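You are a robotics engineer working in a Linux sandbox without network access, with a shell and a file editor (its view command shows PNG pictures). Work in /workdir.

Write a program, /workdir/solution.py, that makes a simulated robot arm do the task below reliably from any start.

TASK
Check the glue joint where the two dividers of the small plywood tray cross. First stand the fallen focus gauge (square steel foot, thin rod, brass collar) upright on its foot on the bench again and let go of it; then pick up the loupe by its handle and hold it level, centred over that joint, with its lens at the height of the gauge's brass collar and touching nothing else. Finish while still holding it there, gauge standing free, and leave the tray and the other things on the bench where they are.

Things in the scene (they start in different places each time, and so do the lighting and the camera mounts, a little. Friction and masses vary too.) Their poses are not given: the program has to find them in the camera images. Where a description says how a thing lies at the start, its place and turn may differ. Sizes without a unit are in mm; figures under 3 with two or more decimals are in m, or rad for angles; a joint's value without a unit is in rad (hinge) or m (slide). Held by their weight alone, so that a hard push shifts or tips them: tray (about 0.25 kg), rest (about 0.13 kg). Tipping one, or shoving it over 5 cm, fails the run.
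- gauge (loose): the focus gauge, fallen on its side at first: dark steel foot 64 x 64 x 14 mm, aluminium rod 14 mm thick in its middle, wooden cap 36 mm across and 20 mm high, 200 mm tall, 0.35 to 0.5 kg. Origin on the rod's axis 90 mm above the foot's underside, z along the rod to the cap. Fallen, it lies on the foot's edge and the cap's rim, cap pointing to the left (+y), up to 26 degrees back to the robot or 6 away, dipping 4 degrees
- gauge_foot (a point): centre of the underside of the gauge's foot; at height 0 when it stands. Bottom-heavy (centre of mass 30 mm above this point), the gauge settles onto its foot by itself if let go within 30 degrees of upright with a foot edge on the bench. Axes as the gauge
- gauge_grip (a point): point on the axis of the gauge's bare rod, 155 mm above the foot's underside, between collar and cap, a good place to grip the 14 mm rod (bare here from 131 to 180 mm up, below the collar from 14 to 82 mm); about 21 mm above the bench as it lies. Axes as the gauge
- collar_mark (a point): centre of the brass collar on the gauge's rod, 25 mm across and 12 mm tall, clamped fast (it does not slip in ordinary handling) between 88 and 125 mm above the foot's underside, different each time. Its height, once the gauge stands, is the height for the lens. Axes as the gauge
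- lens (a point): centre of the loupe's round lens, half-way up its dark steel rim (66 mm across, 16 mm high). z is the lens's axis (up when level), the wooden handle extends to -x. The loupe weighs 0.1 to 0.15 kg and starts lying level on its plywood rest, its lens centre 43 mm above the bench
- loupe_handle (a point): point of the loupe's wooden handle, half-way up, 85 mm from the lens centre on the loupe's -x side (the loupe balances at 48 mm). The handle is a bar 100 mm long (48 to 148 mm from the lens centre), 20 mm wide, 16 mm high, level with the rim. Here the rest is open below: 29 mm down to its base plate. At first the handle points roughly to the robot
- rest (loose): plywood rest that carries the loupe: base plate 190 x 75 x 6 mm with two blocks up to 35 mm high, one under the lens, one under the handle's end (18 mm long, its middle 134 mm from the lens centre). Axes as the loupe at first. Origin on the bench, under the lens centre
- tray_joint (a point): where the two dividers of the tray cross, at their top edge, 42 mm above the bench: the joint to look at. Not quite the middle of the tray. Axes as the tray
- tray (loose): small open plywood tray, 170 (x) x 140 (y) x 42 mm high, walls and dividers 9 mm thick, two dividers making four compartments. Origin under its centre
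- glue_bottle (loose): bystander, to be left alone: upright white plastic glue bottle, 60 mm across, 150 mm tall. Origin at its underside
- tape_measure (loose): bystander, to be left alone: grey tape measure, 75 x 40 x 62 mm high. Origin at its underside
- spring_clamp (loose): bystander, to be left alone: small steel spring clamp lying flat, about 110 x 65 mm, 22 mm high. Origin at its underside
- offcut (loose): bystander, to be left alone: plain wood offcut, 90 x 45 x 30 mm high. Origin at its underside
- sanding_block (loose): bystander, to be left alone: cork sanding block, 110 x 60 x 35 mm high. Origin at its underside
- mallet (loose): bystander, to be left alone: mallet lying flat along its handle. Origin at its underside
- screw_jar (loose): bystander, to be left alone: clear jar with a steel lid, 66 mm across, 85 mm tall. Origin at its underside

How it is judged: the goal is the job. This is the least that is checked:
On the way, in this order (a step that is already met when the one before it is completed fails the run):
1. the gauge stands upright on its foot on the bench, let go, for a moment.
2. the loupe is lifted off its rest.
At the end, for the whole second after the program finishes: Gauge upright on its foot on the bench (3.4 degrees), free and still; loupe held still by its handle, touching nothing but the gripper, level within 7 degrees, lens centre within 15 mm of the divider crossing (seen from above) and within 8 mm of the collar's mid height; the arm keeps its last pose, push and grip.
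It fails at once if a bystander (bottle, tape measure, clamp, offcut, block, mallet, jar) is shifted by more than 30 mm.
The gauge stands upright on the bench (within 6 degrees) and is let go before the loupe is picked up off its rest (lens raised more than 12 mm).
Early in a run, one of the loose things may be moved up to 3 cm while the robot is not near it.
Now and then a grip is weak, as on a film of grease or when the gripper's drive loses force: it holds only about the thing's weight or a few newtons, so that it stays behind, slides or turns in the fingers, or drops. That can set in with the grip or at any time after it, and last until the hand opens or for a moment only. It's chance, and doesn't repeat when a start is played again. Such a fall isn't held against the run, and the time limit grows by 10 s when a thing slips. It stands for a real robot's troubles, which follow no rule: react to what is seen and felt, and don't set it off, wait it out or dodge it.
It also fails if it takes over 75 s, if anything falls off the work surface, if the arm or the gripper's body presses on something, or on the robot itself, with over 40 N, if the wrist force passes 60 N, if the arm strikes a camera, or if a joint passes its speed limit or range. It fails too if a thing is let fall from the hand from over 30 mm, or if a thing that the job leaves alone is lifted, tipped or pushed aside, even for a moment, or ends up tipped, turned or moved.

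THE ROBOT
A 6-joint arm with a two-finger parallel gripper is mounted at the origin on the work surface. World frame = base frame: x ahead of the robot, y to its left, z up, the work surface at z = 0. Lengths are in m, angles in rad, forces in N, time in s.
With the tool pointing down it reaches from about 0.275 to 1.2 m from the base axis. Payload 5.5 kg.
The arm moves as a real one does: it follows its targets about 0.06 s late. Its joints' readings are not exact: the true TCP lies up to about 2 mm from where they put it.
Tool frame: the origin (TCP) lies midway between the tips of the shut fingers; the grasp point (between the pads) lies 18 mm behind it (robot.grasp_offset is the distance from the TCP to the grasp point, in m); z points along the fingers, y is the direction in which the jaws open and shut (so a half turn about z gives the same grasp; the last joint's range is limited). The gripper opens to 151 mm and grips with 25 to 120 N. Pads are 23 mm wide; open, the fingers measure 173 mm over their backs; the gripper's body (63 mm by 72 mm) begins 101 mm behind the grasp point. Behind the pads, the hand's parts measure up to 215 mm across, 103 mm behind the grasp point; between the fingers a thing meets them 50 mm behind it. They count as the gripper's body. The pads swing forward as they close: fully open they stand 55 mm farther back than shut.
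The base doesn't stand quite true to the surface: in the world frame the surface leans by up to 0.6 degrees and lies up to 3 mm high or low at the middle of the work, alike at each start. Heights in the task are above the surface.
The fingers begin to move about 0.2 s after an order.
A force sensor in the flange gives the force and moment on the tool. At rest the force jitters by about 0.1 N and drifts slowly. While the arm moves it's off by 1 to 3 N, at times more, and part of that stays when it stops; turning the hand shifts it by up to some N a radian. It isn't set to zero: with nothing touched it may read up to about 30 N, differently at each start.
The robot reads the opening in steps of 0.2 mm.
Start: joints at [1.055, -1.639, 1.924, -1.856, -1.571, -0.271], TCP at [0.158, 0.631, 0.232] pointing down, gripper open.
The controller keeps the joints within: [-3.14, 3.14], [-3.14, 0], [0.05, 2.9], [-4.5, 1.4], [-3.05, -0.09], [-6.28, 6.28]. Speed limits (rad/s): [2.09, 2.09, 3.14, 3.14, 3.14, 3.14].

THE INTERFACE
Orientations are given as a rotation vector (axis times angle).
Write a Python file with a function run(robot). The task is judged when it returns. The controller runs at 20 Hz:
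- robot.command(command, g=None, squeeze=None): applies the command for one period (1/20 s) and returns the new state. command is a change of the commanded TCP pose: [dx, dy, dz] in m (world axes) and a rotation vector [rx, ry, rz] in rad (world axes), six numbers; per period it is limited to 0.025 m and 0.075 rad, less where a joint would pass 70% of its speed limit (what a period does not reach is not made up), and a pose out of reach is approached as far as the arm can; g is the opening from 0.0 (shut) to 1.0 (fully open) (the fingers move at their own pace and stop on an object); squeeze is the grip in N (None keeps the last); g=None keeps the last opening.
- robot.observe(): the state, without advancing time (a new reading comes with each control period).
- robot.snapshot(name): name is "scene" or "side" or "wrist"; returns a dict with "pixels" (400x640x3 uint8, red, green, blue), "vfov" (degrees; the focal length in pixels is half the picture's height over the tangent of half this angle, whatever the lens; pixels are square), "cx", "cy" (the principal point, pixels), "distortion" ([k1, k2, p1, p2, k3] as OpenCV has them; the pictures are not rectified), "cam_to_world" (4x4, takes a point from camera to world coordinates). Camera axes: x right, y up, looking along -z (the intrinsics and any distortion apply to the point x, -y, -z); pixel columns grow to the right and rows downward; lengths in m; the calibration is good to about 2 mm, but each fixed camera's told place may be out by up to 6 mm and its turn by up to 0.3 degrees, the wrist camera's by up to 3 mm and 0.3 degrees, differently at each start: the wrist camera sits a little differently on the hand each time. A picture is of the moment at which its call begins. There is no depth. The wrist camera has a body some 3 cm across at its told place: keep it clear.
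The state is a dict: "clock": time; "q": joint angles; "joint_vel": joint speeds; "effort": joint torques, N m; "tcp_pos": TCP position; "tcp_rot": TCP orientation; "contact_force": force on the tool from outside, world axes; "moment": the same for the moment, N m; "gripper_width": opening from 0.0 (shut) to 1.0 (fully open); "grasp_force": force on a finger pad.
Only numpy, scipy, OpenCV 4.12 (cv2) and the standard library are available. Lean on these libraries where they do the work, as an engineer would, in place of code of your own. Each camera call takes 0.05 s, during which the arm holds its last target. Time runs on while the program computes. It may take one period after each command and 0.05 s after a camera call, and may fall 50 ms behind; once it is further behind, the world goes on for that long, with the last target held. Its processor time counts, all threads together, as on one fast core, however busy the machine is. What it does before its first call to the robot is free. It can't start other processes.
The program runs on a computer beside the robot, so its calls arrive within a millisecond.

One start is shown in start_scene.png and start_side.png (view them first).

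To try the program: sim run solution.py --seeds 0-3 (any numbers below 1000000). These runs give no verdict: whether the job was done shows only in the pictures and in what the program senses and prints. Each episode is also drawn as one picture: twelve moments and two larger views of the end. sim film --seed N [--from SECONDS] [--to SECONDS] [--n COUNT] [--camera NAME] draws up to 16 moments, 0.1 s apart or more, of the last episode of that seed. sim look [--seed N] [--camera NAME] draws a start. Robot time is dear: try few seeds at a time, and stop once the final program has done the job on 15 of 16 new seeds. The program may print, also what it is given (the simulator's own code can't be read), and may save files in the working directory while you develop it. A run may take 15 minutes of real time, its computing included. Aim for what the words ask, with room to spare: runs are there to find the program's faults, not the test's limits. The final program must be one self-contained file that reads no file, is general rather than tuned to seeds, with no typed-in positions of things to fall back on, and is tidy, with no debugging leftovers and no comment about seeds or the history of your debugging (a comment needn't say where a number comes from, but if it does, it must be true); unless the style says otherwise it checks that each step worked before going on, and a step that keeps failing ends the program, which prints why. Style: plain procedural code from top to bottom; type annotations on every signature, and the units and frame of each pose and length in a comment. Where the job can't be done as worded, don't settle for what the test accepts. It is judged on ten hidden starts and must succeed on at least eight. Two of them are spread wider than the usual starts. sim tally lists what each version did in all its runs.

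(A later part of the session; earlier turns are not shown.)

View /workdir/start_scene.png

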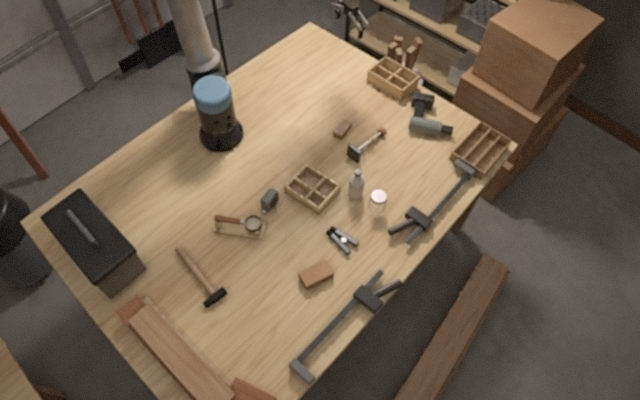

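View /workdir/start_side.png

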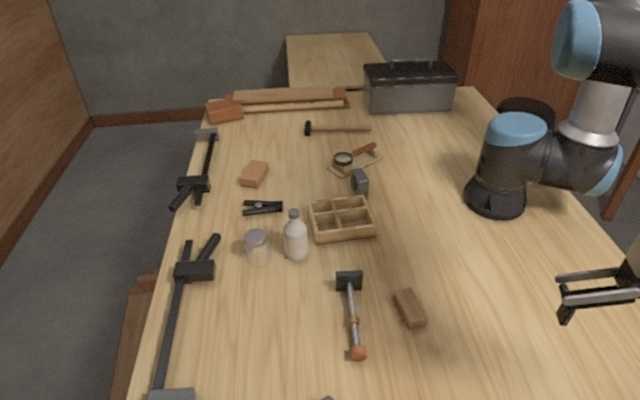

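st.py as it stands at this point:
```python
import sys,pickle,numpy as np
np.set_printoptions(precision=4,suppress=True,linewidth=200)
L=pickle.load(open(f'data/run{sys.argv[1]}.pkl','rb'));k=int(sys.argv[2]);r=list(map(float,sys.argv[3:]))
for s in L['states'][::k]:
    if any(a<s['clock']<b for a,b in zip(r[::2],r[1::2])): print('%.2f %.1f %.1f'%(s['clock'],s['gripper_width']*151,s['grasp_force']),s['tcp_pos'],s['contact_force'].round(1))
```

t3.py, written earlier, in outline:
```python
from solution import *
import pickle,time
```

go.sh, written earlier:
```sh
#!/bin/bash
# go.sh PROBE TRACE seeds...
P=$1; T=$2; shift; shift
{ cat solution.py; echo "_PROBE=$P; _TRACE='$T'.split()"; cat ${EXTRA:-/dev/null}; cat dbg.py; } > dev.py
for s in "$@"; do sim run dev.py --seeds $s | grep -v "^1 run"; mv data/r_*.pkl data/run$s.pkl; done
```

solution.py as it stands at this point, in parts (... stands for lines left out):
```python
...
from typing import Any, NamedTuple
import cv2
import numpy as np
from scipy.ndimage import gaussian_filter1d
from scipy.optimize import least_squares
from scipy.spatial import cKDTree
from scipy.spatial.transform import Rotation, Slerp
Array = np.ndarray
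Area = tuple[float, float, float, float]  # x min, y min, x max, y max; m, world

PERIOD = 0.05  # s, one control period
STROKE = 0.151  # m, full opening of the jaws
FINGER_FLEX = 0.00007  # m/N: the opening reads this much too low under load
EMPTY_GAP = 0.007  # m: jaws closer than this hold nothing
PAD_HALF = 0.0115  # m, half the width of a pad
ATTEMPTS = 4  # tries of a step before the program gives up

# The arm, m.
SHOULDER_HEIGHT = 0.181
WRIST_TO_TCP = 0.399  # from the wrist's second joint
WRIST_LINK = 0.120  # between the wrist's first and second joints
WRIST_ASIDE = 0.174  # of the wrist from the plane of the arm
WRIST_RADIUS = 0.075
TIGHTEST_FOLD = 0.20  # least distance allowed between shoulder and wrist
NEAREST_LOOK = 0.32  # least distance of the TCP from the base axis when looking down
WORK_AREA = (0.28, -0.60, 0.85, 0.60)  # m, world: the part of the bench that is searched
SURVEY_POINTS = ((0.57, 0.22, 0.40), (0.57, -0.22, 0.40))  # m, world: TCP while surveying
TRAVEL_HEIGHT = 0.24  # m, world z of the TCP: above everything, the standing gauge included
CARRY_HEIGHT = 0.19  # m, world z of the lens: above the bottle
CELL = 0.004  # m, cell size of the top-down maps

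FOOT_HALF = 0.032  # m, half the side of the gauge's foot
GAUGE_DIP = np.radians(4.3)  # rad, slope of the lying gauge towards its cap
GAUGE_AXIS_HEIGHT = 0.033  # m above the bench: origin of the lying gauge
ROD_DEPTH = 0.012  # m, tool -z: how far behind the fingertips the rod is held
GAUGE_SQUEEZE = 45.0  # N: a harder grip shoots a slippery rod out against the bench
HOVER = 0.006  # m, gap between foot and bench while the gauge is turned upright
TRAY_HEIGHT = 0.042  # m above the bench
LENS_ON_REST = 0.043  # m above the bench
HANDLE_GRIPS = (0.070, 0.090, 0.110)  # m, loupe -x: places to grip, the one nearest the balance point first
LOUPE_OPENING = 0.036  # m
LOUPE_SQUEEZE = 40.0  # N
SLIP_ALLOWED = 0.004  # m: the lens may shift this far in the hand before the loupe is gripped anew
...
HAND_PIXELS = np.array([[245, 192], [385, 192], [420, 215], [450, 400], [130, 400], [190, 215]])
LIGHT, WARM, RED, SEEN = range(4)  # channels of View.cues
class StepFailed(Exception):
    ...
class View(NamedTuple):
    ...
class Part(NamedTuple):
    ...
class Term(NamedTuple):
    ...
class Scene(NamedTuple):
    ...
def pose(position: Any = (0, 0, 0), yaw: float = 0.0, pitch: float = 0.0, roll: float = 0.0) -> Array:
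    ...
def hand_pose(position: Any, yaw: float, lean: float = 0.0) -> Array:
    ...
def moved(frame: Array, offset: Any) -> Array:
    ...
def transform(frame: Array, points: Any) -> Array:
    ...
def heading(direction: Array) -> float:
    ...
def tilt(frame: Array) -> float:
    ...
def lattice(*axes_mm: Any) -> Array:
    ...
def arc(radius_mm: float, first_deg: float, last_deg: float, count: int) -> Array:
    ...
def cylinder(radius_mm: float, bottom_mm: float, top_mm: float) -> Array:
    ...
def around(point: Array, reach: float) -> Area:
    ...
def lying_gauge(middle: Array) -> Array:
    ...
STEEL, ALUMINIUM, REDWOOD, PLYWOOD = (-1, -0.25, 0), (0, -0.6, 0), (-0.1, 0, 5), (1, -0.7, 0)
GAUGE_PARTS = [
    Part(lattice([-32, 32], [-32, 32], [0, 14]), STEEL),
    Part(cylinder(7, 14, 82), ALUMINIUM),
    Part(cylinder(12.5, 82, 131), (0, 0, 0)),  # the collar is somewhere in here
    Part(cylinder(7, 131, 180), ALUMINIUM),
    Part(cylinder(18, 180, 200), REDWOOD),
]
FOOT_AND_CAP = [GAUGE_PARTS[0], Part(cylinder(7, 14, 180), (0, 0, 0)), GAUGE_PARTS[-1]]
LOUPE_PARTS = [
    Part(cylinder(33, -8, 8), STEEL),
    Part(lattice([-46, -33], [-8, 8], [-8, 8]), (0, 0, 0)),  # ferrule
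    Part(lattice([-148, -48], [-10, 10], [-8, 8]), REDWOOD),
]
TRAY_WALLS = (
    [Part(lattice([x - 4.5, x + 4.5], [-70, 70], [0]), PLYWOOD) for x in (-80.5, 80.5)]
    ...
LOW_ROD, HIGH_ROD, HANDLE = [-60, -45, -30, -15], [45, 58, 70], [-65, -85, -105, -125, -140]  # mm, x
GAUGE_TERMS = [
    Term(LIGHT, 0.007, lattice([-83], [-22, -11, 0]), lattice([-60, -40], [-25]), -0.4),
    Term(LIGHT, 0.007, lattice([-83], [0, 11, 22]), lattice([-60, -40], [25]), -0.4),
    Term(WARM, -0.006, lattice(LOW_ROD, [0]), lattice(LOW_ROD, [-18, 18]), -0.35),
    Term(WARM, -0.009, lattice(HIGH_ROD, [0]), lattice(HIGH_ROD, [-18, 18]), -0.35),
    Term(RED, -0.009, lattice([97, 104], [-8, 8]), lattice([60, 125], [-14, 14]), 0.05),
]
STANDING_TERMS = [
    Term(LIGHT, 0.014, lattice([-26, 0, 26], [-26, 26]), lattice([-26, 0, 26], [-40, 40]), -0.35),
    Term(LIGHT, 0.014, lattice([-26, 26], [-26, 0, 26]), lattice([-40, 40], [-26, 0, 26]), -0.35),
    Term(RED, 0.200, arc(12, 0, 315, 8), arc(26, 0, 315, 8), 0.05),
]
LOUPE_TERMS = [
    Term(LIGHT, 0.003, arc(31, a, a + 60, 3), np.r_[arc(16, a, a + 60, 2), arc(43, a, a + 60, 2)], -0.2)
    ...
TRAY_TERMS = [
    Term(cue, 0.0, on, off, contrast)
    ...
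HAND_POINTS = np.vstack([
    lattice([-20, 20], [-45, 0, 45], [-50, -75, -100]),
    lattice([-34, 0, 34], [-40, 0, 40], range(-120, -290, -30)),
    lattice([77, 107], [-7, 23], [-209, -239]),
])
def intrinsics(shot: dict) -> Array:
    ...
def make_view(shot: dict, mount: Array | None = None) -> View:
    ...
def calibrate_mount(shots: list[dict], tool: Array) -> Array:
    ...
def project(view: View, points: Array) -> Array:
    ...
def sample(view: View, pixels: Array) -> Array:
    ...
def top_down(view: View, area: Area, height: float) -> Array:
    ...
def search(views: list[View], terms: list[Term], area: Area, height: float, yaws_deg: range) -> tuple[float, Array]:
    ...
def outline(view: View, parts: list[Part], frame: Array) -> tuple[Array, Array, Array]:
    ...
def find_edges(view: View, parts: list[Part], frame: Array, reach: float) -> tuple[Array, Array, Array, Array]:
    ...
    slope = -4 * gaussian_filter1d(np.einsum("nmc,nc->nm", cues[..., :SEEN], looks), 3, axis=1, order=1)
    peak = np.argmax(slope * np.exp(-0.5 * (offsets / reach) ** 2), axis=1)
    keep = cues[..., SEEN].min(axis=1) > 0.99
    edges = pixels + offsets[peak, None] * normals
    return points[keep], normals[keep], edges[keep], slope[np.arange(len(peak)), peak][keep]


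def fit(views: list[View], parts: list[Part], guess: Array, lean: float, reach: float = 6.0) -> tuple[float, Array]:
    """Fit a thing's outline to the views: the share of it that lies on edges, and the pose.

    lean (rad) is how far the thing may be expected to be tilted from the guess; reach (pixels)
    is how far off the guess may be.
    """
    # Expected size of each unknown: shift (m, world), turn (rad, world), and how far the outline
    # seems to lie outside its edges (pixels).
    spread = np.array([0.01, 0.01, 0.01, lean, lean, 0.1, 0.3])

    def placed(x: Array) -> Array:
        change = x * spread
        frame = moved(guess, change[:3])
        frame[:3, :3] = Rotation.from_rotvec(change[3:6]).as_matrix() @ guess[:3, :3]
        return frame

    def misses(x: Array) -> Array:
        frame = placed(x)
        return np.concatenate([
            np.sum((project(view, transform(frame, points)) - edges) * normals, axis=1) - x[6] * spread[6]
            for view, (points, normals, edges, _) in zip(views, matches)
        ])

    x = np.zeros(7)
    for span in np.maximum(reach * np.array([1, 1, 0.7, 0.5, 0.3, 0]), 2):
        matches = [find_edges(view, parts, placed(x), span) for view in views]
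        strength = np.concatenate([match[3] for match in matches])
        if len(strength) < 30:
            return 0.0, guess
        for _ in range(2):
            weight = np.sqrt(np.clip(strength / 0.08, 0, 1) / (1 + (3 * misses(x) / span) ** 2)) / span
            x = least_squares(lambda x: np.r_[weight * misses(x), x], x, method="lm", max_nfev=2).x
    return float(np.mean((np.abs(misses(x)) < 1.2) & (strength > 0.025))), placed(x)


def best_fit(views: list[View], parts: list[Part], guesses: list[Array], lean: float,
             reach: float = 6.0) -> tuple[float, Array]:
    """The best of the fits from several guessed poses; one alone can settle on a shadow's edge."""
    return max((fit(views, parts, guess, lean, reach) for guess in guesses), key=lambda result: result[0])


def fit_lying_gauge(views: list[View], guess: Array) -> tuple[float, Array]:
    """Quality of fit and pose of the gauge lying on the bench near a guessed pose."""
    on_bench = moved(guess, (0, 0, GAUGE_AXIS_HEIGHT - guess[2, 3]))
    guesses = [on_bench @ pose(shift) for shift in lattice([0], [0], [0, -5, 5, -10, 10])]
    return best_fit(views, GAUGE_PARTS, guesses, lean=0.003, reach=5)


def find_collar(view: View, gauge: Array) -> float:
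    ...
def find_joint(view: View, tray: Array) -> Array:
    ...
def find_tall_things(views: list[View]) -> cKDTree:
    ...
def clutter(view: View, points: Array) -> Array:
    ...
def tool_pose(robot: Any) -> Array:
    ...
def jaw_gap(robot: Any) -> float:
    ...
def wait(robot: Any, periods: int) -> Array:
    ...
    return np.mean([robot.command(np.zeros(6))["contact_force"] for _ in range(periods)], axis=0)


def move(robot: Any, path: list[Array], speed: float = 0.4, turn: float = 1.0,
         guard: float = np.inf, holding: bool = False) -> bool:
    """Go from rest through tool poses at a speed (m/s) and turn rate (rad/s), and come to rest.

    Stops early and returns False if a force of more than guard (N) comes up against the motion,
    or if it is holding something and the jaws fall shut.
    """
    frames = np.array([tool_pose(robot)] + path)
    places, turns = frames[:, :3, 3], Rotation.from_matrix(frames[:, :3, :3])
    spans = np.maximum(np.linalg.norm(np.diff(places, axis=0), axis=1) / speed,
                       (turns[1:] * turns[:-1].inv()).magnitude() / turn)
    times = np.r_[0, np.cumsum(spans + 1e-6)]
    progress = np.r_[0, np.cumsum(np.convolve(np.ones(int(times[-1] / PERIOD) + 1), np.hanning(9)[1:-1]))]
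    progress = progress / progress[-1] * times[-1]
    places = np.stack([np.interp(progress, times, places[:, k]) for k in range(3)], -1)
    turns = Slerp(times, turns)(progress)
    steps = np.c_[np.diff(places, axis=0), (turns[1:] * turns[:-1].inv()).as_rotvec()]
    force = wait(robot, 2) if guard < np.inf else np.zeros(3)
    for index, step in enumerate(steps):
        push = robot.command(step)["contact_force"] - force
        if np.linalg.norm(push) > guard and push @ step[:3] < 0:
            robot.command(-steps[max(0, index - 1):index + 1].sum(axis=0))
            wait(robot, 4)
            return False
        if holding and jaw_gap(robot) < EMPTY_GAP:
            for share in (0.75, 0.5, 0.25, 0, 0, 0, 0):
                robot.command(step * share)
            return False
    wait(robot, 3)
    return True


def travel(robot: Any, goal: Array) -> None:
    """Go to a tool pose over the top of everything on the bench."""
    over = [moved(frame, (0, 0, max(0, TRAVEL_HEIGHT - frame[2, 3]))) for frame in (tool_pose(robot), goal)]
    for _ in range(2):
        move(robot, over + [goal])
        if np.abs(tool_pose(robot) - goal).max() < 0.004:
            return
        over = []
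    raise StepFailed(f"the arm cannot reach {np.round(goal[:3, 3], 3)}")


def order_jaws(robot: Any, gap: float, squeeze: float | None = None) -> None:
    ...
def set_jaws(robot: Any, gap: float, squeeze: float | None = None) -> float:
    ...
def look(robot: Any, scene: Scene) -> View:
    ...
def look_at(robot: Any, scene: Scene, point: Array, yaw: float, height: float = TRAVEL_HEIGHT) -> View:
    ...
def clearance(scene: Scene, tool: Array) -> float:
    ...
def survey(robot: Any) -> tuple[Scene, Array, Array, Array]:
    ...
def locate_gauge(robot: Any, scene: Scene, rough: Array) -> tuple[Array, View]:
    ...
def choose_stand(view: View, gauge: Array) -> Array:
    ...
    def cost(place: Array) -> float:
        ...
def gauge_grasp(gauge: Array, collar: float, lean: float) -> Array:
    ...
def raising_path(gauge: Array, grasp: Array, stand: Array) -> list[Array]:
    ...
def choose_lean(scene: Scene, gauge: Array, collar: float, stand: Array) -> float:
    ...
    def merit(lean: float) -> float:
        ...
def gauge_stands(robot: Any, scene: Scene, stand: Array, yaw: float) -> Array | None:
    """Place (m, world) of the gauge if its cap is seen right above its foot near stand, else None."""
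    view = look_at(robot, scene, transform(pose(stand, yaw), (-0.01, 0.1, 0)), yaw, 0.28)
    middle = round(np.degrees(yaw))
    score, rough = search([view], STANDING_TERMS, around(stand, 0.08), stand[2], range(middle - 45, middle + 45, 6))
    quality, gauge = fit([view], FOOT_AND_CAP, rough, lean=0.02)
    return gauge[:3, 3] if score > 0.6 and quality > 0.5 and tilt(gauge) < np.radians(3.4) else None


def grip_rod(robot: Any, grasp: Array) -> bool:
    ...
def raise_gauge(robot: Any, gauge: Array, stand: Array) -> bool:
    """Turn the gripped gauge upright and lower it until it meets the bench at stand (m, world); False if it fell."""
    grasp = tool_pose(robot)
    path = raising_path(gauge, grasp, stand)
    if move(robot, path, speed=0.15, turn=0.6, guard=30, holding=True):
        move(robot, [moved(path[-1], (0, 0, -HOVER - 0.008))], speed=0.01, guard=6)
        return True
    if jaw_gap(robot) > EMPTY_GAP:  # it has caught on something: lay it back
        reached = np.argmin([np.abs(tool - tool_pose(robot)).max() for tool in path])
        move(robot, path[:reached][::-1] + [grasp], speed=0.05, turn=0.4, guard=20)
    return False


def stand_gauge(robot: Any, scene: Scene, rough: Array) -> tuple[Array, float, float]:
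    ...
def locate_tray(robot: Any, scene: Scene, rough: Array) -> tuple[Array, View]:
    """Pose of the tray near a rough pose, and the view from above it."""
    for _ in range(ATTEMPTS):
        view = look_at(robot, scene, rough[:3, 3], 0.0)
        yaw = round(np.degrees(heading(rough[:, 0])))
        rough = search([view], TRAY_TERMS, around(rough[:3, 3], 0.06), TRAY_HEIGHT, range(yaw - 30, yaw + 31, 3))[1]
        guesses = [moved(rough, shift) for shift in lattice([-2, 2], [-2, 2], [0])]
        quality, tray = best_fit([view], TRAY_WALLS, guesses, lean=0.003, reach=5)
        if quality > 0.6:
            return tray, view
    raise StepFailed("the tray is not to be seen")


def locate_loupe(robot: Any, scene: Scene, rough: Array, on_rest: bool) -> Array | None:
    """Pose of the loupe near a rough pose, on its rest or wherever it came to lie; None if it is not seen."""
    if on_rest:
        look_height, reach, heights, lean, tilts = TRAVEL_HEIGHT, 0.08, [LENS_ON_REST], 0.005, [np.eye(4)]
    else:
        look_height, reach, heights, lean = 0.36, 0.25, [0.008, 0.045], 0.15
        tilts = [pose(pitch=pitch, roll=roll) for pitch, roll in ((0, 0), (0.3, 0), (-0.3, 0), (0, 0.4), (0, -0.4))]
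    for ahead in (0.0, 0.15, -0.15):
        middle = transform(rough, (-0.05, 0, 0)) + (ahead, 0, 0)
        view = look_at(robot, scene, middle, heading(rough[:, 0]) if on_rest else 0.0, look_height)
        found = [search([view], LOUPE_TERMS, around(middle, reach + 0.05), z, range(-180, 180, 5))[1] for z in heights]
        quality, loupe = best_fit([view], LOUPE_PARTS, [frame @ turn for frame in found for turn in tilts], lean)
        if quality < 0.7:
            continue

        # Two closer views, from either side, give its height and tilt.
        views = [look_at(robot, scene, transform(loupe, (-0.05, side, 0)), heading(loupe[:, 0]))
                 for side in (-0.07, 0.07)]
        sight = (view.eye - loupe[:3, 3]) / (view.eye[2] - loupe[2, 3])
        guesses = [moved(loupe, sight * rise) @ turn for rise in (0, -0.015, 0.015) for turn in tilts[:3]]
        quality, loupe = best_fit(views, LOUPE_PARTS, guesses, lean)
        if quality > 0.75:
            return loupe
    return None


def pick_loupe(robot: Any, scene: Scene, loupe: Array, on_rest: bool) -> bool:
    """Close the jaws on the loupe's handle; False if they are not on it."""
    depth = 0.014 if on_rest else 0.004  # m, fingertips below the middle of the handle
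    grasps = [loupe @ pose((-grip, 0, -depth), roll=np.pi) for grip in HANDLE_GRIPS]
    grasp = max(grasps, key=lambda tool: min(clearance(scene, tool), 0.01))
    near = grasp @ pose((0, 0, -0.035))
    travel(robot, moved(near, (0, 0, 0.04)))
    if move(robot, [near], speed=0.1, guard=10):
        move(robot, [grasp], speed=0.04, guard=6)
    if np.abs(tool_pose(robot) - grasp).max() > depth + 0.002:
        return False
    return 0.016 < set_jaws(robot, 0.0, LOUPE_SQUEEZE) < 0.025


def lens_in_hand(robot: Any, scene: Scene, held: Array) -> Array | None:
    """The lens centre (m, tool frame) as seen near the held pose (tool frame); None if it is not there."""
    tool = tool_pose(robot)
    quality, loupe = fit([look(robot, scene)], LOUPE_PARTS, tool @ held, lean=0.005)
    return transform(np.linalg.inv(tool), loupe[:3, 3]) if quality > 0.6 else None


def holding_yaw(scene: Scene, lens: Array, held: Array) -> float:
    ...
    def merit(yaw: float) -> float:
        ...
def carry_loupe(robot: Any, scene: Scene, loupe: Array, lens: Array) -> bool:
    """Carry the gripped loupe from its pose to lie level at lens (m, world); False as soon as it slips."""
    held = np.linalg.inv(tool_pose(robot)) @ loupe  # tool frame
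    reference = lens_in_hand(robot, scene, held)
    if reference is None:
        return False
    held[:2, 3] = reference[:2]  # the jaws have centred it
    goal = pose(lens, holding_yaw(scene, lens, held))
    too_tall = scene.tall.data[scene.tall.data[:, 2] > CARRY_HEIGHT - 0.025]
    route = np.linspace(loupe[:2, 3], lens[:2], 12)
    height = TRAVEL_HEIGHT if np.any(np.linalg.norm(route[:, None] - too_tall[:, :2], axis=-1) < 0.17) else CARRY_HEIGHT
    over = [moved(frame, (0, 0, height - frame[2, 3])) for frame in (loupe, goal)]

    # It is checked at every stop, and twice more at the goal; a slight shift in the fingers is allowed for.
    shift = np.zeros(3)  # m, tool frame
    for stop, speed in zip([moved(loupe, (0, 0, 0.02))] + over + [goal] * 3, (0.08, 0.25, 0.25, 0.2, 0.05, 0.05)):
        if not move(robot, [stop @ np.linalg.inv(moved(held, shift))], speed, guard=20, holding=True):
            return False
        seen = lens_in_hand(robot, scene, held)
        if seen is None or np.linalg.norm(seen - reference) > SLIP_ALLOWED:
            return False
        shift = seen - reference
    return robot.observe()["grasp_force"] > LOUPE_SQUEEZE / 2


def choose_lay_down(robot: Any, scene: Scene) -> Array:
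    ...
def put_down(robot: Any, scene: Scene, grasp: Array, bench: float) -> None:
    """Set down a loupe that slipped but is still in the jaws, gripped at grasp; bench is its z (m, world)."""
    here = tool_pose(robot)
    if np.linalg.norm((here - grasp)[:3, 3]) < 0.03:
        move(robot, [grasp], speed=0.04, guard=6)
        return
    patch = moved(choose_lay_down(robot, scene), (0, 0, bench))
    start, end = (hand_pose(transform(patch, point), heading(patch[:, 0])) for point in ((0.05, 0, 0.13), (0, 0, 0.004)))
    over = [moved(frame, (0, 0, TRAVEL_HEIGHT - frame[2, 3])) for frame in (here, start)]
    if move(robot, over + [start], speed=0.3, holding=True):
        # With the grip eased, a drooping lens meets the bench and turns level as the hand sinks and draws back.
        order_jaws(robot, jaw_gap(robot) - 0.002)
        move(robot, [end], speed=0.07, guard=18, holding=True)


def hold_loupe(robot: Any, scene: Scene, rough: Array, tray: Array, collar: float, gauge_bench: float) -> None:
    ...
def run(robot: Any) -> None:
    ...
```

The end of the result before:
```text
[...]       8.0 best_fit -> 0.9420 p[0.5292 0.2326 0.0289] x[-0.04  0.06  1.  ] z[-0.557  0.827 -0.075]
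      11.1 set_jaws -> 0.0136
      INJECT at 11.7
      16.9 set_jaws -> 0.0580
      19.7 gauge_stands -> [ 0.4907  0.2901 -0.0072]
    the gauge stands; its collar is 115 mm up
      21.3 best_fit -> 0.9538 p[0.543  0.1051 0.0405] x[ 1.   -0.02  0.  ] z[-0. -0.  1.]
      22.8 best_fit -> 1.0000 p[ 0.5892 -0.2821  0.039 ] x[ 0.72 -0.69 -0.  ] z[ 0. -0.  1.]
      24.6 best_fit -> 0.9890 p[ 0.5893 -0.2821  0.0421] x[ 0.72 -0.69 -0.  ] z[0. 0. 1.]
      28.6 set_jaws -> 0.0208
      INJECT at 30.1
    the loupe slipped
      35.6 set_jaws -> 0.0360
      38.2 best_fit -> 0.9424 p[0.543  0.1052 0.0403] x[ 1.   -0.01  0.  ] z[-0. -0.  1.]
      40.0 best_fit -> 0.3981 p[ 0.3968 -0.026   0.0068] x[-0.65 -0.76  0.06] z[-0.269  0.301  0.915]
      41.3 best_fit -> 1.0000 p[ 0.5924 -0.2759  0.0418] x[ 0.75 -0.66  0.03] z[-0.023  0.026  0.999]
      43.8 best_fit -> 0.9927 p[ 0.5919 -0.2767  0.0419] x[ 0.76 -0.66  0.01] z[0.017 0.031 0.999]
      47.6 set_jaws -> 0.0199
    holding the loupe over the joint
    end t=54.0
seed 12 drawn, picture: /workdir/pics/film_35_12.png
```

```bash
cd /workdir; python3 st.py 3 2 12.7 17.1; sim film --seed 3 --from 12.6 --to 17.2 --n 12 --camera side
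```

```text
12.78 10.3 45.3 [0.5037 0.4206 0.1134] [ 4.  -1.8 -4.3]
12.88 10.3 45.4 [0.5032 0.4174 0.1187] [ 4.9 -1.6 -5.2]
12.98 10.3 45.4 [0.5026 0.4136 0.1234] [ 5.1 -1.6 -4.8]
13.08 24.6 0.0 [0.5024 0.4093 0.1282] [ 4.1 -2.3 -0.1]
13.18 30.0 1.0 [0.5018 0.4045 0.1321] [ 4.2 -2.8 -2.2]
13.28 30.0 1.0 [0.5013 0.3993 0.1355] [ 4.2 -4.2 -1.6]
13.38 30.0 0.9 [0.5008 0.3936 0.1385] [ 5.1 -3.8 -0.5]
13.48 16.3 1.5 [0.5001 0.3874 0.1408] [ 5.3 -2.  -4.2]
13.58 11.7 42.0 [0.4995 0.3811 0.1428] [ 4.6 -2.6 -7.6]
13.68 11.7 40.5 [0.4992 0.3741 0.1444] [ 4.4 -2.  -4.8]
13.78 11.7 41.0 [0.4988 0.3668 0.1454] [ 4.1 -3.  -3.2]
13.88 11.7 41.1 [0.4983 0.3593 0.1459] [ 3.8 -2.6 -4.5]
13.98 11.7 41.2 [0.498  0.3515 0.146 ] [ 3.2 -1.3 -4.9]
14.08 11.7 43.6 [0.4982 0.3437 0.1462] [-2.   0.1 22.9]
14.18 11.7 45.6 [0.4995 0.3386 0.147 ] [-5.4 -9.9 48.4]
14.28 11.7 42.4 [0.4991 0.3425 0.1467] [ 1.5  0.4 10.5]
14.38 11.7 42.4 [0.4985 0.3432 0.1466] [ 1.9 -0.9 12. ]
14.48 11.7 42.5 [0.4986 0.3431 0.1466] [ 1.7 -1.  12.8]
14.58 11.7 42.5 [0.4985 0.3432 0.1465] [ 1.4 -1.3 12.6]
14.68 11.7 42.1 [0.4986 0.3444 0.1463] [ 2.1 -1.6  7.2]
14.78 11.7 41.2 [0.4983 0.3477 0.1458] [ 4.4 -3.2 -5.2]
14.88 11.7 41.1 [0.4981 0.3525 0.1456] [ 3.2 -2.1 -4.7]
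14.98 11.7 41.1 [0.4982 0.3575 0.1457] [ 4.3 -2.6 -4.9]
15.08 11.7 41.1 [0.4985 0.3624 0.1454] [ 3.6 -3.3 -5.2]
15.18 11.7 41.0 [0.4987 0.3674 0.145 ] [ 4.9 -1.6 -4. ]
15.28 11.7 41.0 [0.499  0.3722 0.1443] [ 3.7 -2.7 -5.4]
15.38 11.7 40.9 [0.4993 0.3769 0.1434] [ 5.3 -1.9 -4.9]
15.48 11.7 40.8 [0.4995 0.3814 0.1423] [ 4.8 -2.1 -4.7]
15.58 11.7 40.9 [0.4999 0.3858 0.1411] [ 3.8 -0.8 -2. ]
15.68 11.7 41.3 [0.5006 0.3902 0.1401] [ 5.  -1.   4.7]
15.78 11.7 42.0 [0.5014 0.3945 0.139 ] [ 3.4 -0.3 12.8]
15.88 11.7 42.9 [0.5021 0.3987 0.1378] [ 1.3  1.7 20.7]
15.98 11.7 44.1 [0.5029 0.4028 0.1364] [ 0.6  2.7 29.5]
16.08 11.7 45.1 [0.5038 0.4067 0.1349] [-0.9  7.3 33.8]
16.18 11.7 45.5 [0.5035 0.406  0.1351] [ 5.7 -2.8 21. ]
16.28 11.7 43.9 [0.5036 0.4045 0.1353] [ 4.8  2.4 24.4]
16.38 11.7 43.9 [0.5036 0.4044 0.1353] [ 4.8  2.8 23.3]
16.48 11.7 43.9 [0.5036 0.4045 0.1353] [ 4.8  2.9 23.6]
16.58 18.1 0.0 [0.503  0.4039 0.1343] [ 3.7 -1.6 -0.9]
16.68 34.0 0.0 [0.5018 0.4034 0.1328] [ 4.2 -2.   1. ]
16.78 50.1 0.0 [0.5017 0.4035 0.1327] [ 3.9 -2.3 -0.3]
16.88 58.0 0.0 [0.5017 0.4034 0.1326] [ 3.7 -2.5 -0.6]
16.98 58.0 0.0 [0.5017 0.4034 0.1327] [ 3.7 -2.4 -0.2]
17.08 58.0 0.0 [0.5017 0.4034 0.1327] [ 4.  -1.9 -0.3]
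picture: /workdir/pics/part_2_3.png
```

```bash
cd /workdir; python3 - <<'E'
s=open('solution.py').read()
def rep(a,b):
    global s
    assert s.count(a)==1,(s.count(a),a); s=s.replace(a,b)
rep('''    Stops early and returns False if a force of more than guard (N) comes up against the motion,
    or if it is holding something and the jaws fall shut.''','''    Stops early and returns False if a force of more than guard (N) comes up against the motion.
    While holding something it also stops if the jaws fall shut, and it gives way upwards when
    the thing is pressed on the bench.''')
a=s.index("    force = wait(robot, 2) if guard");b=s.index("def travel(")
s=s[:a]+'''    unloaded = wait(robot, 2) if guard < np.inf or holding else np.zeros(3)  # N, world
    give = np.zeros(6)
    for index, step in enumerate(steps):
        force = robot.command(step + give)["contact_force"]
        push = force - unloaded
        if np.linalg.norm(push) > guard and push @ step[:3] < 0:
            robot.command(-steps[max(0, index - 1):index + 1].sum(axis=0))
            wait(robot, 4)
            return False
        if holding:
            if jaw_gap(robot) < EMPTY_GAP:
                for share in (0.75, 0.5, 0.25, 0, 0, 0, 0):
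                    robot.command(step * share)
                return False
            unloaded[2] = min(unloaded[2] + 0.2, force[2])  # follows the sensor's drift
            give[2] = np.clip((push[2] - 6) * GIVE, 0, 0.004)
    wait(robot, 3)
    return True


'''+s[b:]
rep("PAD_HALF =","GIVE = 0.0002  # m per period for each N that a held thing is pressed down\nPAD_HALF =")
rep("speed=0.15, turn=0.6, guard=30, holding=True","speed=0.12, turn=0.5, guard=30, holding=True")
rep("speed=0.05, turn=0.4, guard=20)","speed=0.08, turn=0.4, guard=30, holding=True)")
open('solution.py','w').write(s)
E
(echo "_FAULTS=[(45,2.3,30),(40,4.3,30)]"; cat inj.py) > x.py; EXTRA=x.py ./go.sh 0 "best_fit choose_lean set_jaws move gauge_stands" 3 | cut -c1-130
(echo "_FAULTS=[(45,1.6,30),(40,5.3,30)]"; cat inj.py) > x.py; EXTRA=x.py ./go.sh 0 "best_fit choose_lean set_jaws move gauge_stands" 17 | cut -c1-130
```

```text
seed 3: stopped at 13.53 s: the arm or the gripper's body pressed on something with over 40 N (gripper body on gauge_c2) (13.53 s,
  peaks (forces smoothed over 0.04 s; joint_speed as a share of its limit): {'wrist_N': 7.6, 'joint_speed': 0.52}
  printed:
      6.4 best_fit -> 0.9919 p[0.505  0.2738 0.0408] x[0.   0.07 1.  ] z[ 0.041  0.996 -0.075]
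      6.5 choose_lean -> 0.5236
      7.9 best_fit -> 0.9545 p[0.5056 0.2779 0.0299] x[0.   0.07 1.  ] z[ 0.035  0.997 -0.075]
      10.9 set_jaws -> 0.0135
      INJECT at 12.8
seed 3 drawn, picture: /workdir/pics/film_36_3.png
seed 17: stopped at 75.00 s: out of time (75.0 s, 3.52 s of it while the program computed)
  peaks (forces smoothed over 0.04 s; joint_speed as a share of its limit): {'wrist_N': 15.26, 'joint_speed': 0.57}
  printed:
      6.5 best_fit -> 0.9683 p[ 0.5203 -0.3446  0.0433] x[-0.01  0.07  1.  ] z[-0.16   0.984 -0.075]
      6.5 choose_lean -> 0.5236
      7.8 best_fit -> 0.9671 p[ 0.5198 -0.3407  0.0307] x[-0.01  0.07  1.  ] z[-0.159  0.984 -0.074]
      10.9 set_jaws -> 0.0137
      INJECT at 12.1
      13.3 move -> False
    lost the gauge while raising it
      14.0 set_jaws -> 0.0580
      16.0 gauge_stands -> None
    the gauge does not stand
      17.0 best_fit -> 1.0000 p[ 0.5107 -0.2907  0.0308] x[-0.01  0.07  1.  ] z[-0.152  0.986 -0.075]
      17.8 best_fit -> 0.9925 p[ 0.5105 -0.2904  0.0333] x[-0.01  0.07  1.  ] z[-0.155  0.985 -0.075]
      17.8 choose_lean -> 0.5236
      19.1 best_fit -> 0.9832 p[ 0.5106 -0.2904  0.0304] x[-0.01  0.07  1.  ] z[-0.155  0.985 -0.074]
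      22.1 set_jaws -> 0.0137
      27.2 move -> False
      27.9 set_jaws -> 0.0580
      30.7 gauge_stands -> [ 0.4923 -0.2458 -0.0045]
    the gauge stands; its collar is 112 mm up
      32.9 best_fit -> 0.9164 p[0.6195 0.0037 0.041 ] x[ 0.98 -0.22  0.  ] z[-0.  0.  1.]
      34.1 best_fit -> 1.0000 p[0.5454 0.1983 0.0377] x[ 0.94 -0.34 -0.  ] z[0. 0. 1.]
      35.9 best_fit -> 0.9779 p[0.5454 0.1982 0.0409] x[ 0.94 -0.34 -0.  ] z[ 0.001 -0.     1.   ]
      39.8 set_jaws -> 0.0208
      INJECT at 44.7
    the loupe slipped
      45.9 move -> False
      46.5 set_jaws -> 0.0360
      48.2 best_fit -> 0.8671 p[0.6193 0.0038 0.0407] x[ 0.98 -0.22  0.  ] z[-0.  0.  1.]
      49.2 best_fit -> 0.9810 p[ 0.6301 -0.0073  0.0467] x[1.   0.03 0.02] z[-0.01  -0.321  0.947]
      51.1 best_fit -> 0.9567 p[ 0.6292 -0.007   0.0528] x[1.   0.02 0.04] z[-0.035 -0.267  0.963]
      55.1 set_jaws -> 0.0211
    the loupe slipped
      64.3 set_jaws -> 0.0360
      66.8 best_fit -> 0.9164 p[0.6193 0.0039 0.0408] x[ 0.98 -0.22  0.  ] z[-0.  0.  1.]
      68.3 best_fit -> 1.0000 p[ 0.4395 -0.0856  0.0089] x[0.83 0.56 0.03] z[-0.062  0.029  0.998]
      70.6 best_fit -> 1.0000 p[ 0.4398 -0.0834  0.0082] x[0.83 0.56 0.02] z[ 0.008 -0.043  0.999]
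      74.6 set_jaws -> 0.0199
seed 17 drawn, picture: /workdir/pics/film_37_17.png
```

```bash
cd /workdir; cat > t8.py <<'E'
from t3 import *
import sys
L=pickle.load(open(f'data/run{sys.argv[1]}.pkl','rb'));a,b=float(sys.argv[2]),float(sys.argv[3])
def tp(st):
    T=pose(st['tcp_pos']);T[:3,:3]=Rotation.from_rotvec(st['tcp_rot']).as_matrix();return T
sh=[x[2] for x in L['shots']];m=calibrate_mount(sh[2:4],tp(L['shots'][3][1]));ims=[]
for n,st,d in L['shots']:
    if a<st['clock']<b:
        T=tp(st);v=make_view(d,m);q,F=fit([v],LOUPE_PARTS,T@pose((.07,0,-.004),roll=np.pi),.005)
        print('%.1f %.2f'%(st['clock'],q),(np.linalg.inv(T)@F)[:3,3],T[:3,3],st['grasp_force']);ims.append(draw(d,v,LOUPE_PARTS,F))
cv2.imwrite('m.png',np.hstack(ims))
E
python3 t8.py 17 55 64; python3 st.py 17 4 54.6 64.3
```

View /workdir/m.png

```text
55.1 0.71 [0.0697 0.0009 0.0112] [ 0.5598 -0.0071  0.0466] 39.215542933379766
56.0 0.72 [0.0697 0.0008 0.0096] [ 0.5592 -0.0059  0.0664] 38.55321011709748
57.1 0.88 [0.0699 0.0012 0.0094] [ 0.5598 -0.0059  0.1827] 38.58012114360463
58.0 0.71 [0.0695 0.0019 0.0101] [ 0.5604 -0.0103  0.1844] 38.59111804624263
59.0 0.85 [0.0695 0.0008 0.0071] [ 0.5609 -0.0095  0.1055] 38.59085076175688
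54.61 36.0 0.0 [ 0.5594 -0.007   0.0462] [20.   1.3 -5. ]
54.81 29.6 0.0 [ 0.5594 -0.007   0.0462] [20.1  1.8 -5.1]
55.01 18.3 39.2 [ 0.5598 -0.0071  0.0466] [18.2  1.8  3.6]
55.26 18.3 39.1 [ 0.5598 -0.0071  0.0466] [18.7  1.5  2.7]
55.46 18.1 38.5 [ 0.5591 -0.0067  0.0498] [20.2  1.  -8. ]
55.66 18.1 38.6 [ 0.5593 -0.0061  0.0619] [19.4  1.8 -5.1]
55.86 18.1 38.6 [ 0.5594 -0.006   0.0665] [19.9  1.  -6.4]
56.11 18.1 38.6 [ 0.5592 -0.0059  0.0664] [19.9  1.3 -6.7]
56.31 18.1 38.5 [ 0.5588 -0.0057  0.0724] [20.2  0.4 -9.5]
56.51 18.1 38.6 [ 0.5593 -0.0058  0.1111] [19.9  2.4 -6.8]
56.71 18.1 38.6 [ 0.5598 -0.006   0.1574] [18.6  2.3 -6.1]
56.91 18.1 38.6 [ 0.5602 -0.0062  0.1824] [20.3  1.6 -5.2]
57.16 18.1 38.6 [ 0.5597 -0.0059  0.1827] [20.   1.8 -6.6]
57.36 18.1 38.6 [ 0.5597 -0.0062  0.1826] [20.8 -0.  -6.6]
57.56 18.1 38.6 [ 0.56   -0.0084  0.1833] [20.1  0.6 -6.4]
57.76 18.1 38.6 [ 0.5604 -0.0098  0.1844] [19.4  3.5 -7. ]
57.96 18.1 38.6 [ 0.5604 -0.0102  0.1844] [19.6  1.2 -7.6]
58.21 18.1 38.6 [ 0.5605 -0.0104  0.184 ] [19.9  1.2 -6. ]
58.41 18.1 38.6 [ 0.561  -0.0102  0.1658] [20.   1.2 -6.2]
58.61 18.1 38.6 [ 0.5608 -0.0097  0.127 ] [18.1  3.1 -9.2]
58.81 18.1 38.6 [ 0.5604 -0.0093  0.1058] [19.5  1.2 -7.9]
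59.24 18.1 38.6 [ 0.561  -0.0095  0.1056] [19.6  1.2 -6.3]
59.44 18.1 38.6 [ 0.5606 -0.0094  0.1083] [19.8  2.6 -9.2]
59.64 18.1 38.6 [ 0.5605 -0.0094  0.1475] [20.6  1.2 -8. ]
59.84 18.1 38.6 [ 0.561  -0.0095  0.2073] [21.3  2.6 -6.9]
60.04 18.1 38.6 [ 0.5417 -0.0215  0.2421] [20.9  1.8 -5.8]
60.24 18.1 38.6 [ 0.4954 -0.0479  0.2416] [20.3  1.8 -9.5]
60.44 18.1 38.6 [ 0.4502 -0.0744  0.2416] [19.6  1.5 -6.4]
60.64 18.1 38.6 [ 0.4218 -0.0921  0.222 ] [18.6  1.1 -6.5]
60.84 18.1 38.6 [ 0.421  -0.0914  0.1628] [20.6  3.1 -7.4]
61.04 18.1 38.6 [ 0.4204 -0.0909  0.1308] [18.8  3.  -8.7]
61.24 18.1 38.6 [ 0.421  -0.0913  0.1305] [18.3  2.6 -6.9]
61.44 18.9 29.4 [ 0.421  -0.0914  0.1304] [18.4  2.6 -6.3]
61.64 18.9 29.2 [ 0.4191 -0.0928  0.1244] [18.7  3.4 -7.5]
61.84 18.9 29.2 [ 0.415  -0.0955  0.1116] [19.1  3.3 -6.2]
62.04 18.9 29.2 [ 0.4109 -0.0984  0.0988] [19.2  3.5 -5.9]
62.24 18.9 29.1 [ 0.4068 -0.1013  0.086 ] [18.7  2.6 -6.3]
62.44 18.9 29.1 [ 0.4027 -0.1042  0.0732] [18.6  1.6 -7.3]
62.64 18.9 29.2 [ 0.3986 -0.107   0.0603] [19.6  2.4 -7.3]
62.84 18.9 29.1 [ 0.3945 -0.1099  0.0475] [19.2  2.4 -6.1]
63.04 18.9 29.2 [ 0.3904 -0.1128  0.0346] [17.9  4.2 -6.6]
63.24 18.9 29.1 [ 0.3864 -0.1156  0.0219] [19.1  2.2 -5.8]
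63.44 18.9 26.3 [ 0.3825 -0.1186  0.0093] [19.6  1.9 -2.6]
63.64 18.9 20.2 [ 0.3809 -0.1204  0.0052] [21.  3. -1.]
63.84 18.9 20.3 [ 0.3802 -0.1201  0.0056] [19.1  2.2 -5.9]
64.04 25.4 0.0 [ 0.3801 -0.1201  0.0056] [18.9  2.4 -5.6]
64.24 36.0 0.0 [ 0.3802 -0.1201  0.0056] [18.8  2.5 -5.2]
```

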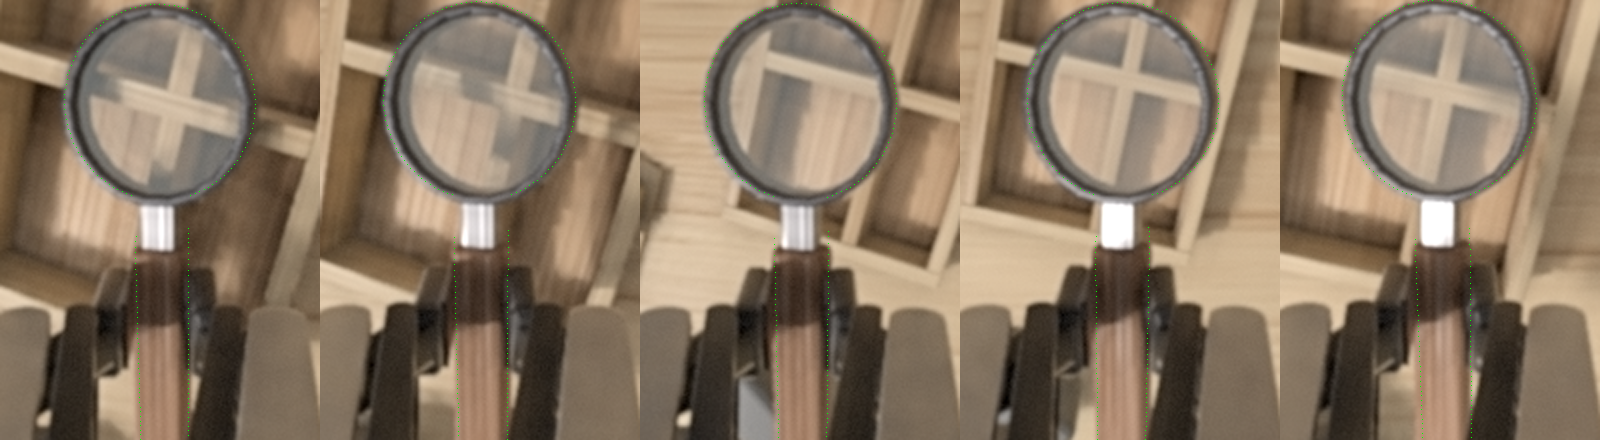

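```bash
cd /workdir; python3 - <<'E'
s=open('solution.py').read()
def rep(a,b,n=1):
    global s
    assert s.count(a)==n,(s.count(a),a); s=s.replace(a,b)
rep('''def fit(views: list[View], parts: list[Part], guess: Array, lean: float, reach: float = 6.0) -> tuple[float, Array]:''','''def fit(views: list[View], parts: list[Part], guess: Array, pitch: float = 0.003,
        roll: float = 0.003) -> tuple[float, Array]:''')
rep('''    lean (rad) is how far the thing may be expected to be tilted from the guess; reach (pixels)
    is how far off the guess may be.
''','''    pitch and roll (rad) are how far the thing may be expected to be tilted from the guess.
''')
rep('''shift (m, world), turn (rad, world), and how far the outline
    # seems to lie outside its edges (pixels).
    spread = np.array([0.01, 0.01, 0.01, lean, lean, 0.1, 0.3])
''','''shift (m, world), turn (rad, the guess's heading frame), and
    # how far the outline seems to lie outside its edges (pixels).
    spread = np.array([0.01, 0.01, 0.01, roll, pitch, 0.1, 0.3])
    axes = pose(yaw=heading(guess[:, 0]))[:3, :3]
''')
rep("from_rotvec(change[3:6])","from_rotvec(axes @ change[3:6])")
rep("for span in np.maximum(reach * np.array([1, 1, 0.7, 0.5, 0.3, 0]), 2):","for span in (5.5, 5.5, 4.0, 3.0, 2.0, 2.0):  # pixels searched on either side")
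rep('''guesses: list[Array], lean: float,
             reach: float = 6.0) -> tuple[float, Array]:''','''guesses: list[Array], pitch: float = 0.003) -> tuple[float, Array]:''')
rep("fit(views, parts, guess, lean, reach)","fit(views, parts, guess, pitch)")
rep(", lean=0.003, reach=5)",")",2)
rep("rough, lean=0.02)","rough, pitch=0.02, roll=0.02)")
rep("tool @ held, lean=0.005)","tool @ held)")
rep('''        look_height, reach, heights, lean, tilts = TRAVEL_HEIGHT, 0.08, [LENS_ON_REST], 0.005, [np.eye(4)]
    else:
        look_height, reach, heights, lean = 0.36, 0.25, [0.008, 0.045], 0.15
        tilts = [pose(pitch=pitch, roll=roll) for pitch, roll in ((0, 0), (0.3, 0), (-0.3, 0), (0, 0.4), (0, -0.4))]
''','''        look_height, reach, heights, pitch = TRAVEL_HEIGHT, 0.13, [LENS_ON_REST], 0.003
    else:
        look_height, reach, heights, pitch = 0.36, 0.3, [0.008, 0.045], 0.1
    tilts = [np.eye(4)] if on_rest else [pose(pitch=angle) for angle in (0, 0.3, -0.3)]
''')
rep("around(middle, reach + 0.05)","around(middle, reach)")
rep("for turn in tilts], lean)","for turn in tilts], pitch)")
rep("        # Two closer views, from either side, give its height and tilt.\n","        # Two closer views, from either side, give its height and pitch. Any roll is taken out by the flat pads.\n")
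rep('''        guesses = [moved(loupe, sight * rise) @ turn for rise in (0, -0.015, 0.015) for turn in tilts[:3]]
        quality, loupe = best_fit(views, LOUPE_PARTS, guesses, lean)''','''        level = pose(loupe[:3, 3], heading(loupe[:, 0]))
        guesses = [moved(level, sight * rise) @ turn for rise in (0, -0.015, 0.015) for turn in tilts]
        quality, loupe = best_fit(views, LOUPE_PARTS, guesses, pitch)''')
rep("depth = 0.014 if on_rest else 0.004","depth = 0.014 if on_rest else 0.006")
rep('''        move(robot, [grasp], speed=0.04, guard=6)
    if np.abs(tool_pose(robot) - grasp).max() > depth + 0.002:''','''        move(robot, [grasp], speed=0.03, guard=6)
    if np.abs(tool_pose(robot) - grasp).max() > depth:''')
rep("near = grasp @ pose((0, 0, -0.035))","near = grasp @ pose((0, 0, -depth - 0.015))")
rep('''    if reference is None:
        return False''','''    if reference is None or np.linalg.norm(reference - held[:3, 3]) > 0.009:
        return False''')
rep("GAUGE_SQUEEZE = 45.0","GAUGE_SQUEEZE = 42.0")
open('solution.py','w').write(s)
E
(echo "_FAULTS=[(40,5.3,30)]"; cat inj.py) > x.py; EXTRA=x.py ./go.sh 1 "best_fit lens_in_hand choose_lean set_jaws move gauge_stands" 17 | cut -c1-130
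./go.sh 1 "best_fit lens_in_hand choose_lean move gauge_stands" 21 22 | cut -c1-130
```

```text
seed 17: stopped at 75.00 s: out of time (75.0 s, 3.69 s of it while the program computed)
  peaks (forces smoothed over 0.04 s; joint_speed as a share of its limit): {'wrist_N': 13.76, 'joint_speed': 0.57}
  printed:
      6.3 best_fit -> 0.9762 p[ 0.5203 -0.3446  0.0428] x[-0.01  0.07  1.  ] z[-0.16   0.984 -0.075]
      6.3 choose_lean -> 0.5236
      7.7 best_fit -> 0.9627 p[ 0.5199 -0.341   0.0301] x[-0.01  0.07  1.  ] z[-0.159  0.984 -0.075]
      10.7 set_jaws -> 0.0137
      15.7 move -> False
      16.4 set_jaws -> 0.0580
      19.1 gauge_stands -> [ 0.5109 -0.2933 -0.0027]
    the gauge stands; its collar is 112 mm up
      21.3 best_fit -> 0.9167 p[0.6195 0.0037 0.0411] x[ 0.98 -0.22  0.  ] z[-0.  0.  1.]
      22.5 best_fit -> 0.9552 p[0.5454 0.1982 0.038 ] x[ 0.94 -0.34 -0.  ] z[0. 0. 1.]
      24.2 best_fit -> 0.9743 p[0.5455 0.1982 0.0401] x[ 0.94 -0.34 -0.  ] z[ 0. -0.  1.]
      28.3 set_jaws -> 0.0208
      28.3 lens_in_hand -> [ 0.0691  0.0001 -0.0118]
      29.2 lens_in_hand -> [ 0.0691  0.0002 -0.0116]
      30.4 lens_in_hand -> [ 0.069   0.0001 -0.0112]
      32.0 lens_in_hand -> [ 0.0691  0.0006 -0.008 ]
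      33.0 lens_in_hand -> [ 0.069   0.0004 -0.0109]
      INJECT at 33.1
      33.7 lens_in_hand -> None
    the loupe slipped
      34.4 move -> False
      35.0 set_jaws -> 0.0360
      36.7 best_fit -> 0.8844 p[0.6193 0.0038 0.0407] x[ 0.98 -0.22  0.  ] z[-0.  0.  1.]
      37.8 best_fit -> 0.9811 p[ 0.6294 -0.0064  0.0437] x[ 0.96  0.06 -0.29] z[0.289 0.019 0.957]
      40.0 best_fit -> 0.9600 p[ 0.6289 -0.006   0.046 ] x[ 1.    0.06 -0.05] z[0.051 0.002 0.999]
      43.8 set_jaws -> 0.0201
      43.8 lens_in_hand -> [ 0.0686  0.0003 -0.0052]
      44.7 lens_in_hand -> [ 0.0686  0.0002 -0.0046]
      45.8 lens_in_hand -> [ 0.0685  0.0007 -0.0011]
    the loupe slipped
      50.8 set_jaws -> 0.0360
      53.3 best_fit -> 0.9017 p[0.6193 0.0039 0.0408] x[ 0.98 -0.22  0.  ] z[-0.  0.  1.]
      54.8 best_fit -> 1.0000 p[ 0.4381 -0.0858  0.0086] x[0.82 0.57 0.03] z[-0.023 -0.016  1.   ]
      57.1 best_fit -> 0.9960 p[ 0.4387 -0.0833  0.006 ] x[ 0.82  0.57 -0.01] z[0.012 0.008 1.   ]
      61.0 set_jaws -> 0.0202
      61.0 lens_in_hand -> [ 0.0696  0.0002 -0.0045]
      61.9 lens_in_hand -> [ 0.0696  0.     -0.0031]
      63.2 lens_in_hand -> [ 0.0697 -0.     -0.0021]
      64.7 lens_in_hand -> [0.0699 0.0005 0.0007]
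    the loupe slipped
      69.7 set_jaws -> 0.0360
      72.2 best_fit -> 0.9135 p[0.6193 0.0039 0.0408] x[ 0.98 -0.22  0.  ] z[-0.  0.  1.]
      73.7 best_fit -> 1.0000 p[ 0.4386 -0.0845  0.0085] x[0.82 0.57 0.03] z[-0.026 -0.018  1.   ]
seed 17 drawn, picture: /workdir/pics/film_38_17.png
seed 21: ran (53.11 s, 1.91 s of it while the program computed)
  peaks (forces smoothed over 0.04 s; joint_speed as a share of its limit): {'wrist_N': 12.36, 'joint_speed': 0.38}
  printed:
      6.8 best_fit -> 0.9836 p[ 0.4956 -0.2619  0.0427] x[0.02 0.07 1.  ] z[ 0.288  0.955 -0.075]
      6.9 choose_lean -> 0.5236
      8.3 best_fit -> 0.9730 p[ 0.497  -0.2589  0.0301] x[0.02 0.07 1.  ] z[ 0.285  0.956 -0.075]
      16.4 move -> False
      19.8 gauge_stands -> [ 0.5078 -0.2164 -0.0052]
    the gauge stands; its collar is 96 mm up
      22.4 best_fit -> 0.9199 p[0.6792 0.0643 0.04  ] x[ 1.   -0.09 -0.  ] z[0. 0. 1.]
      23.6 best_fit -> 1.0000 p[0.5462 0.2317 0.038 ] x[ 1.    0.02 -0.  ] z[ 0. -0.  1.]
      25.3 best_fit -> 0.9890 p[0.5464 0.2318 0.0395] x[ 1.    0.02 -0.  ] z[0. 0. 1.]
      29.4 lens_in_hand -> [ 0.0699 -0.0002 -0.0117]
      30.2 lens_in_hand -> [ 0.0697 -0.     -0.0057]
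    the loupe slipped
      31.1 move -> False
      34.0 best_fit -> 0.9275 p[0.6792 0.0642 0.0398] x[ 1.  -0.1 -0. ] z[0. 0. 1.]
      35.5 best_fit -> 1.0000 p[0.5473 0.2304 0.0202] x[ 0.96  0.03 -0.27] z[0.269 0.007 0.963]
      37.6 best_fit -> 0.9852 p[0.5461 0.2307 0.0378] x[ 1.    0.02 -0.03] z[ 0.026 -0.     1.   ]
      41.4 lens_in_hand -> [ 0.0694 -0.0003 -0.0046]
      42.3 lens_in_hand -> [ 0.0694 -0.0002 -0.0042]
      43.4 lens_in_hand -> [ 0.0694 -0.0002 -0.0041]
      45.0 lens_in_hand -> [ 0.0694 -0.0003 -0.0043]
      46.1 lens_in_hand -> [ 0.0694 -0.0002 -0.0043]
      46.7 lens_in_hand -> [ 0.0694 -0.0003 -0.0043]
      47.4 lens_in_hand -> [ 0.0694 -0.0002 -0.0043]
    holding the loupe over the joint
    end t=47.4
    PROBE TCP height over tray top 44.3 mm
seed 21 drawn, picture: /workdir/pics/film_39_21.png
seed 22: ran (41.6 s, 1.15 s of it while the program computed)
  peaks (forces smoothed over 0.04 s; joint_speed as a share of its limit): {'wrist_N': 18.06, 'joint_speed': 0.54}
  printed:
      6.5 best_fit -> 0.9648 p[ 0.5197 -0.3175  0.0304] x[-0.    0.08  1.  ] z[-0.037  0.996 -0.075]
      6.5 choose_lean -> 0.5236
      7.9 best_fit -> 0.9795 p[ 0.5195 -0.3174  0.0306] x[-0.    0.08  1.  ] z[-0.036  0.997 -0.075]
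      15.8 move -> False
      19.3 gauge_stands -> [ 0.4873 -0.2814 -0.0065]
    the gauge stands; its collar is 103 mm up
      21.5 best_fit -> 0.9651 p[0.5223 0.0813 0.0373] x[ 1.   -0.09  0.  ] z[0. 0. 1.]
      22.9 best_fit -> 1.0000 p[0.5409 0.256  0.035 ] x[ 0.66 -0.75  0.  ] z[-0.  0.  1.]
      24.6 best_fit -> 0.9963 p[0.5409 0.256  0.0381] x[ 0.66 -0.75 -0.  ] z[ 0. -0.  1.]
      28.8 lens_in_hand -> [ 0.0693 -0.0002 -0.011 ]
      29.6 lens_in_hand -> [ 0.0693 -0.0002 -0.0106]
      30.8 lens_in_hand -> [ 0.0692 -0.0003 -0.0101]
      32.4 lens_in_hand -> [ 0.0691 -0.0004 -0.0106]
      33.5 lens_in_hand -> [ 0.0692 -0.0003 -0.0109]
      34.1 lens_in_hand -> [ 0.0691 -0.0002 -0.0108]
      34.8 lens_in_hand -> [ 0.0691 -0.0002 -0.0109]
    holding the loupe over the joint
    end t=34.8
    PROBE TCP height over tray top 53.6 mm
seed 22 drawn, picture: /workdir/pics/film_40_22.png
```

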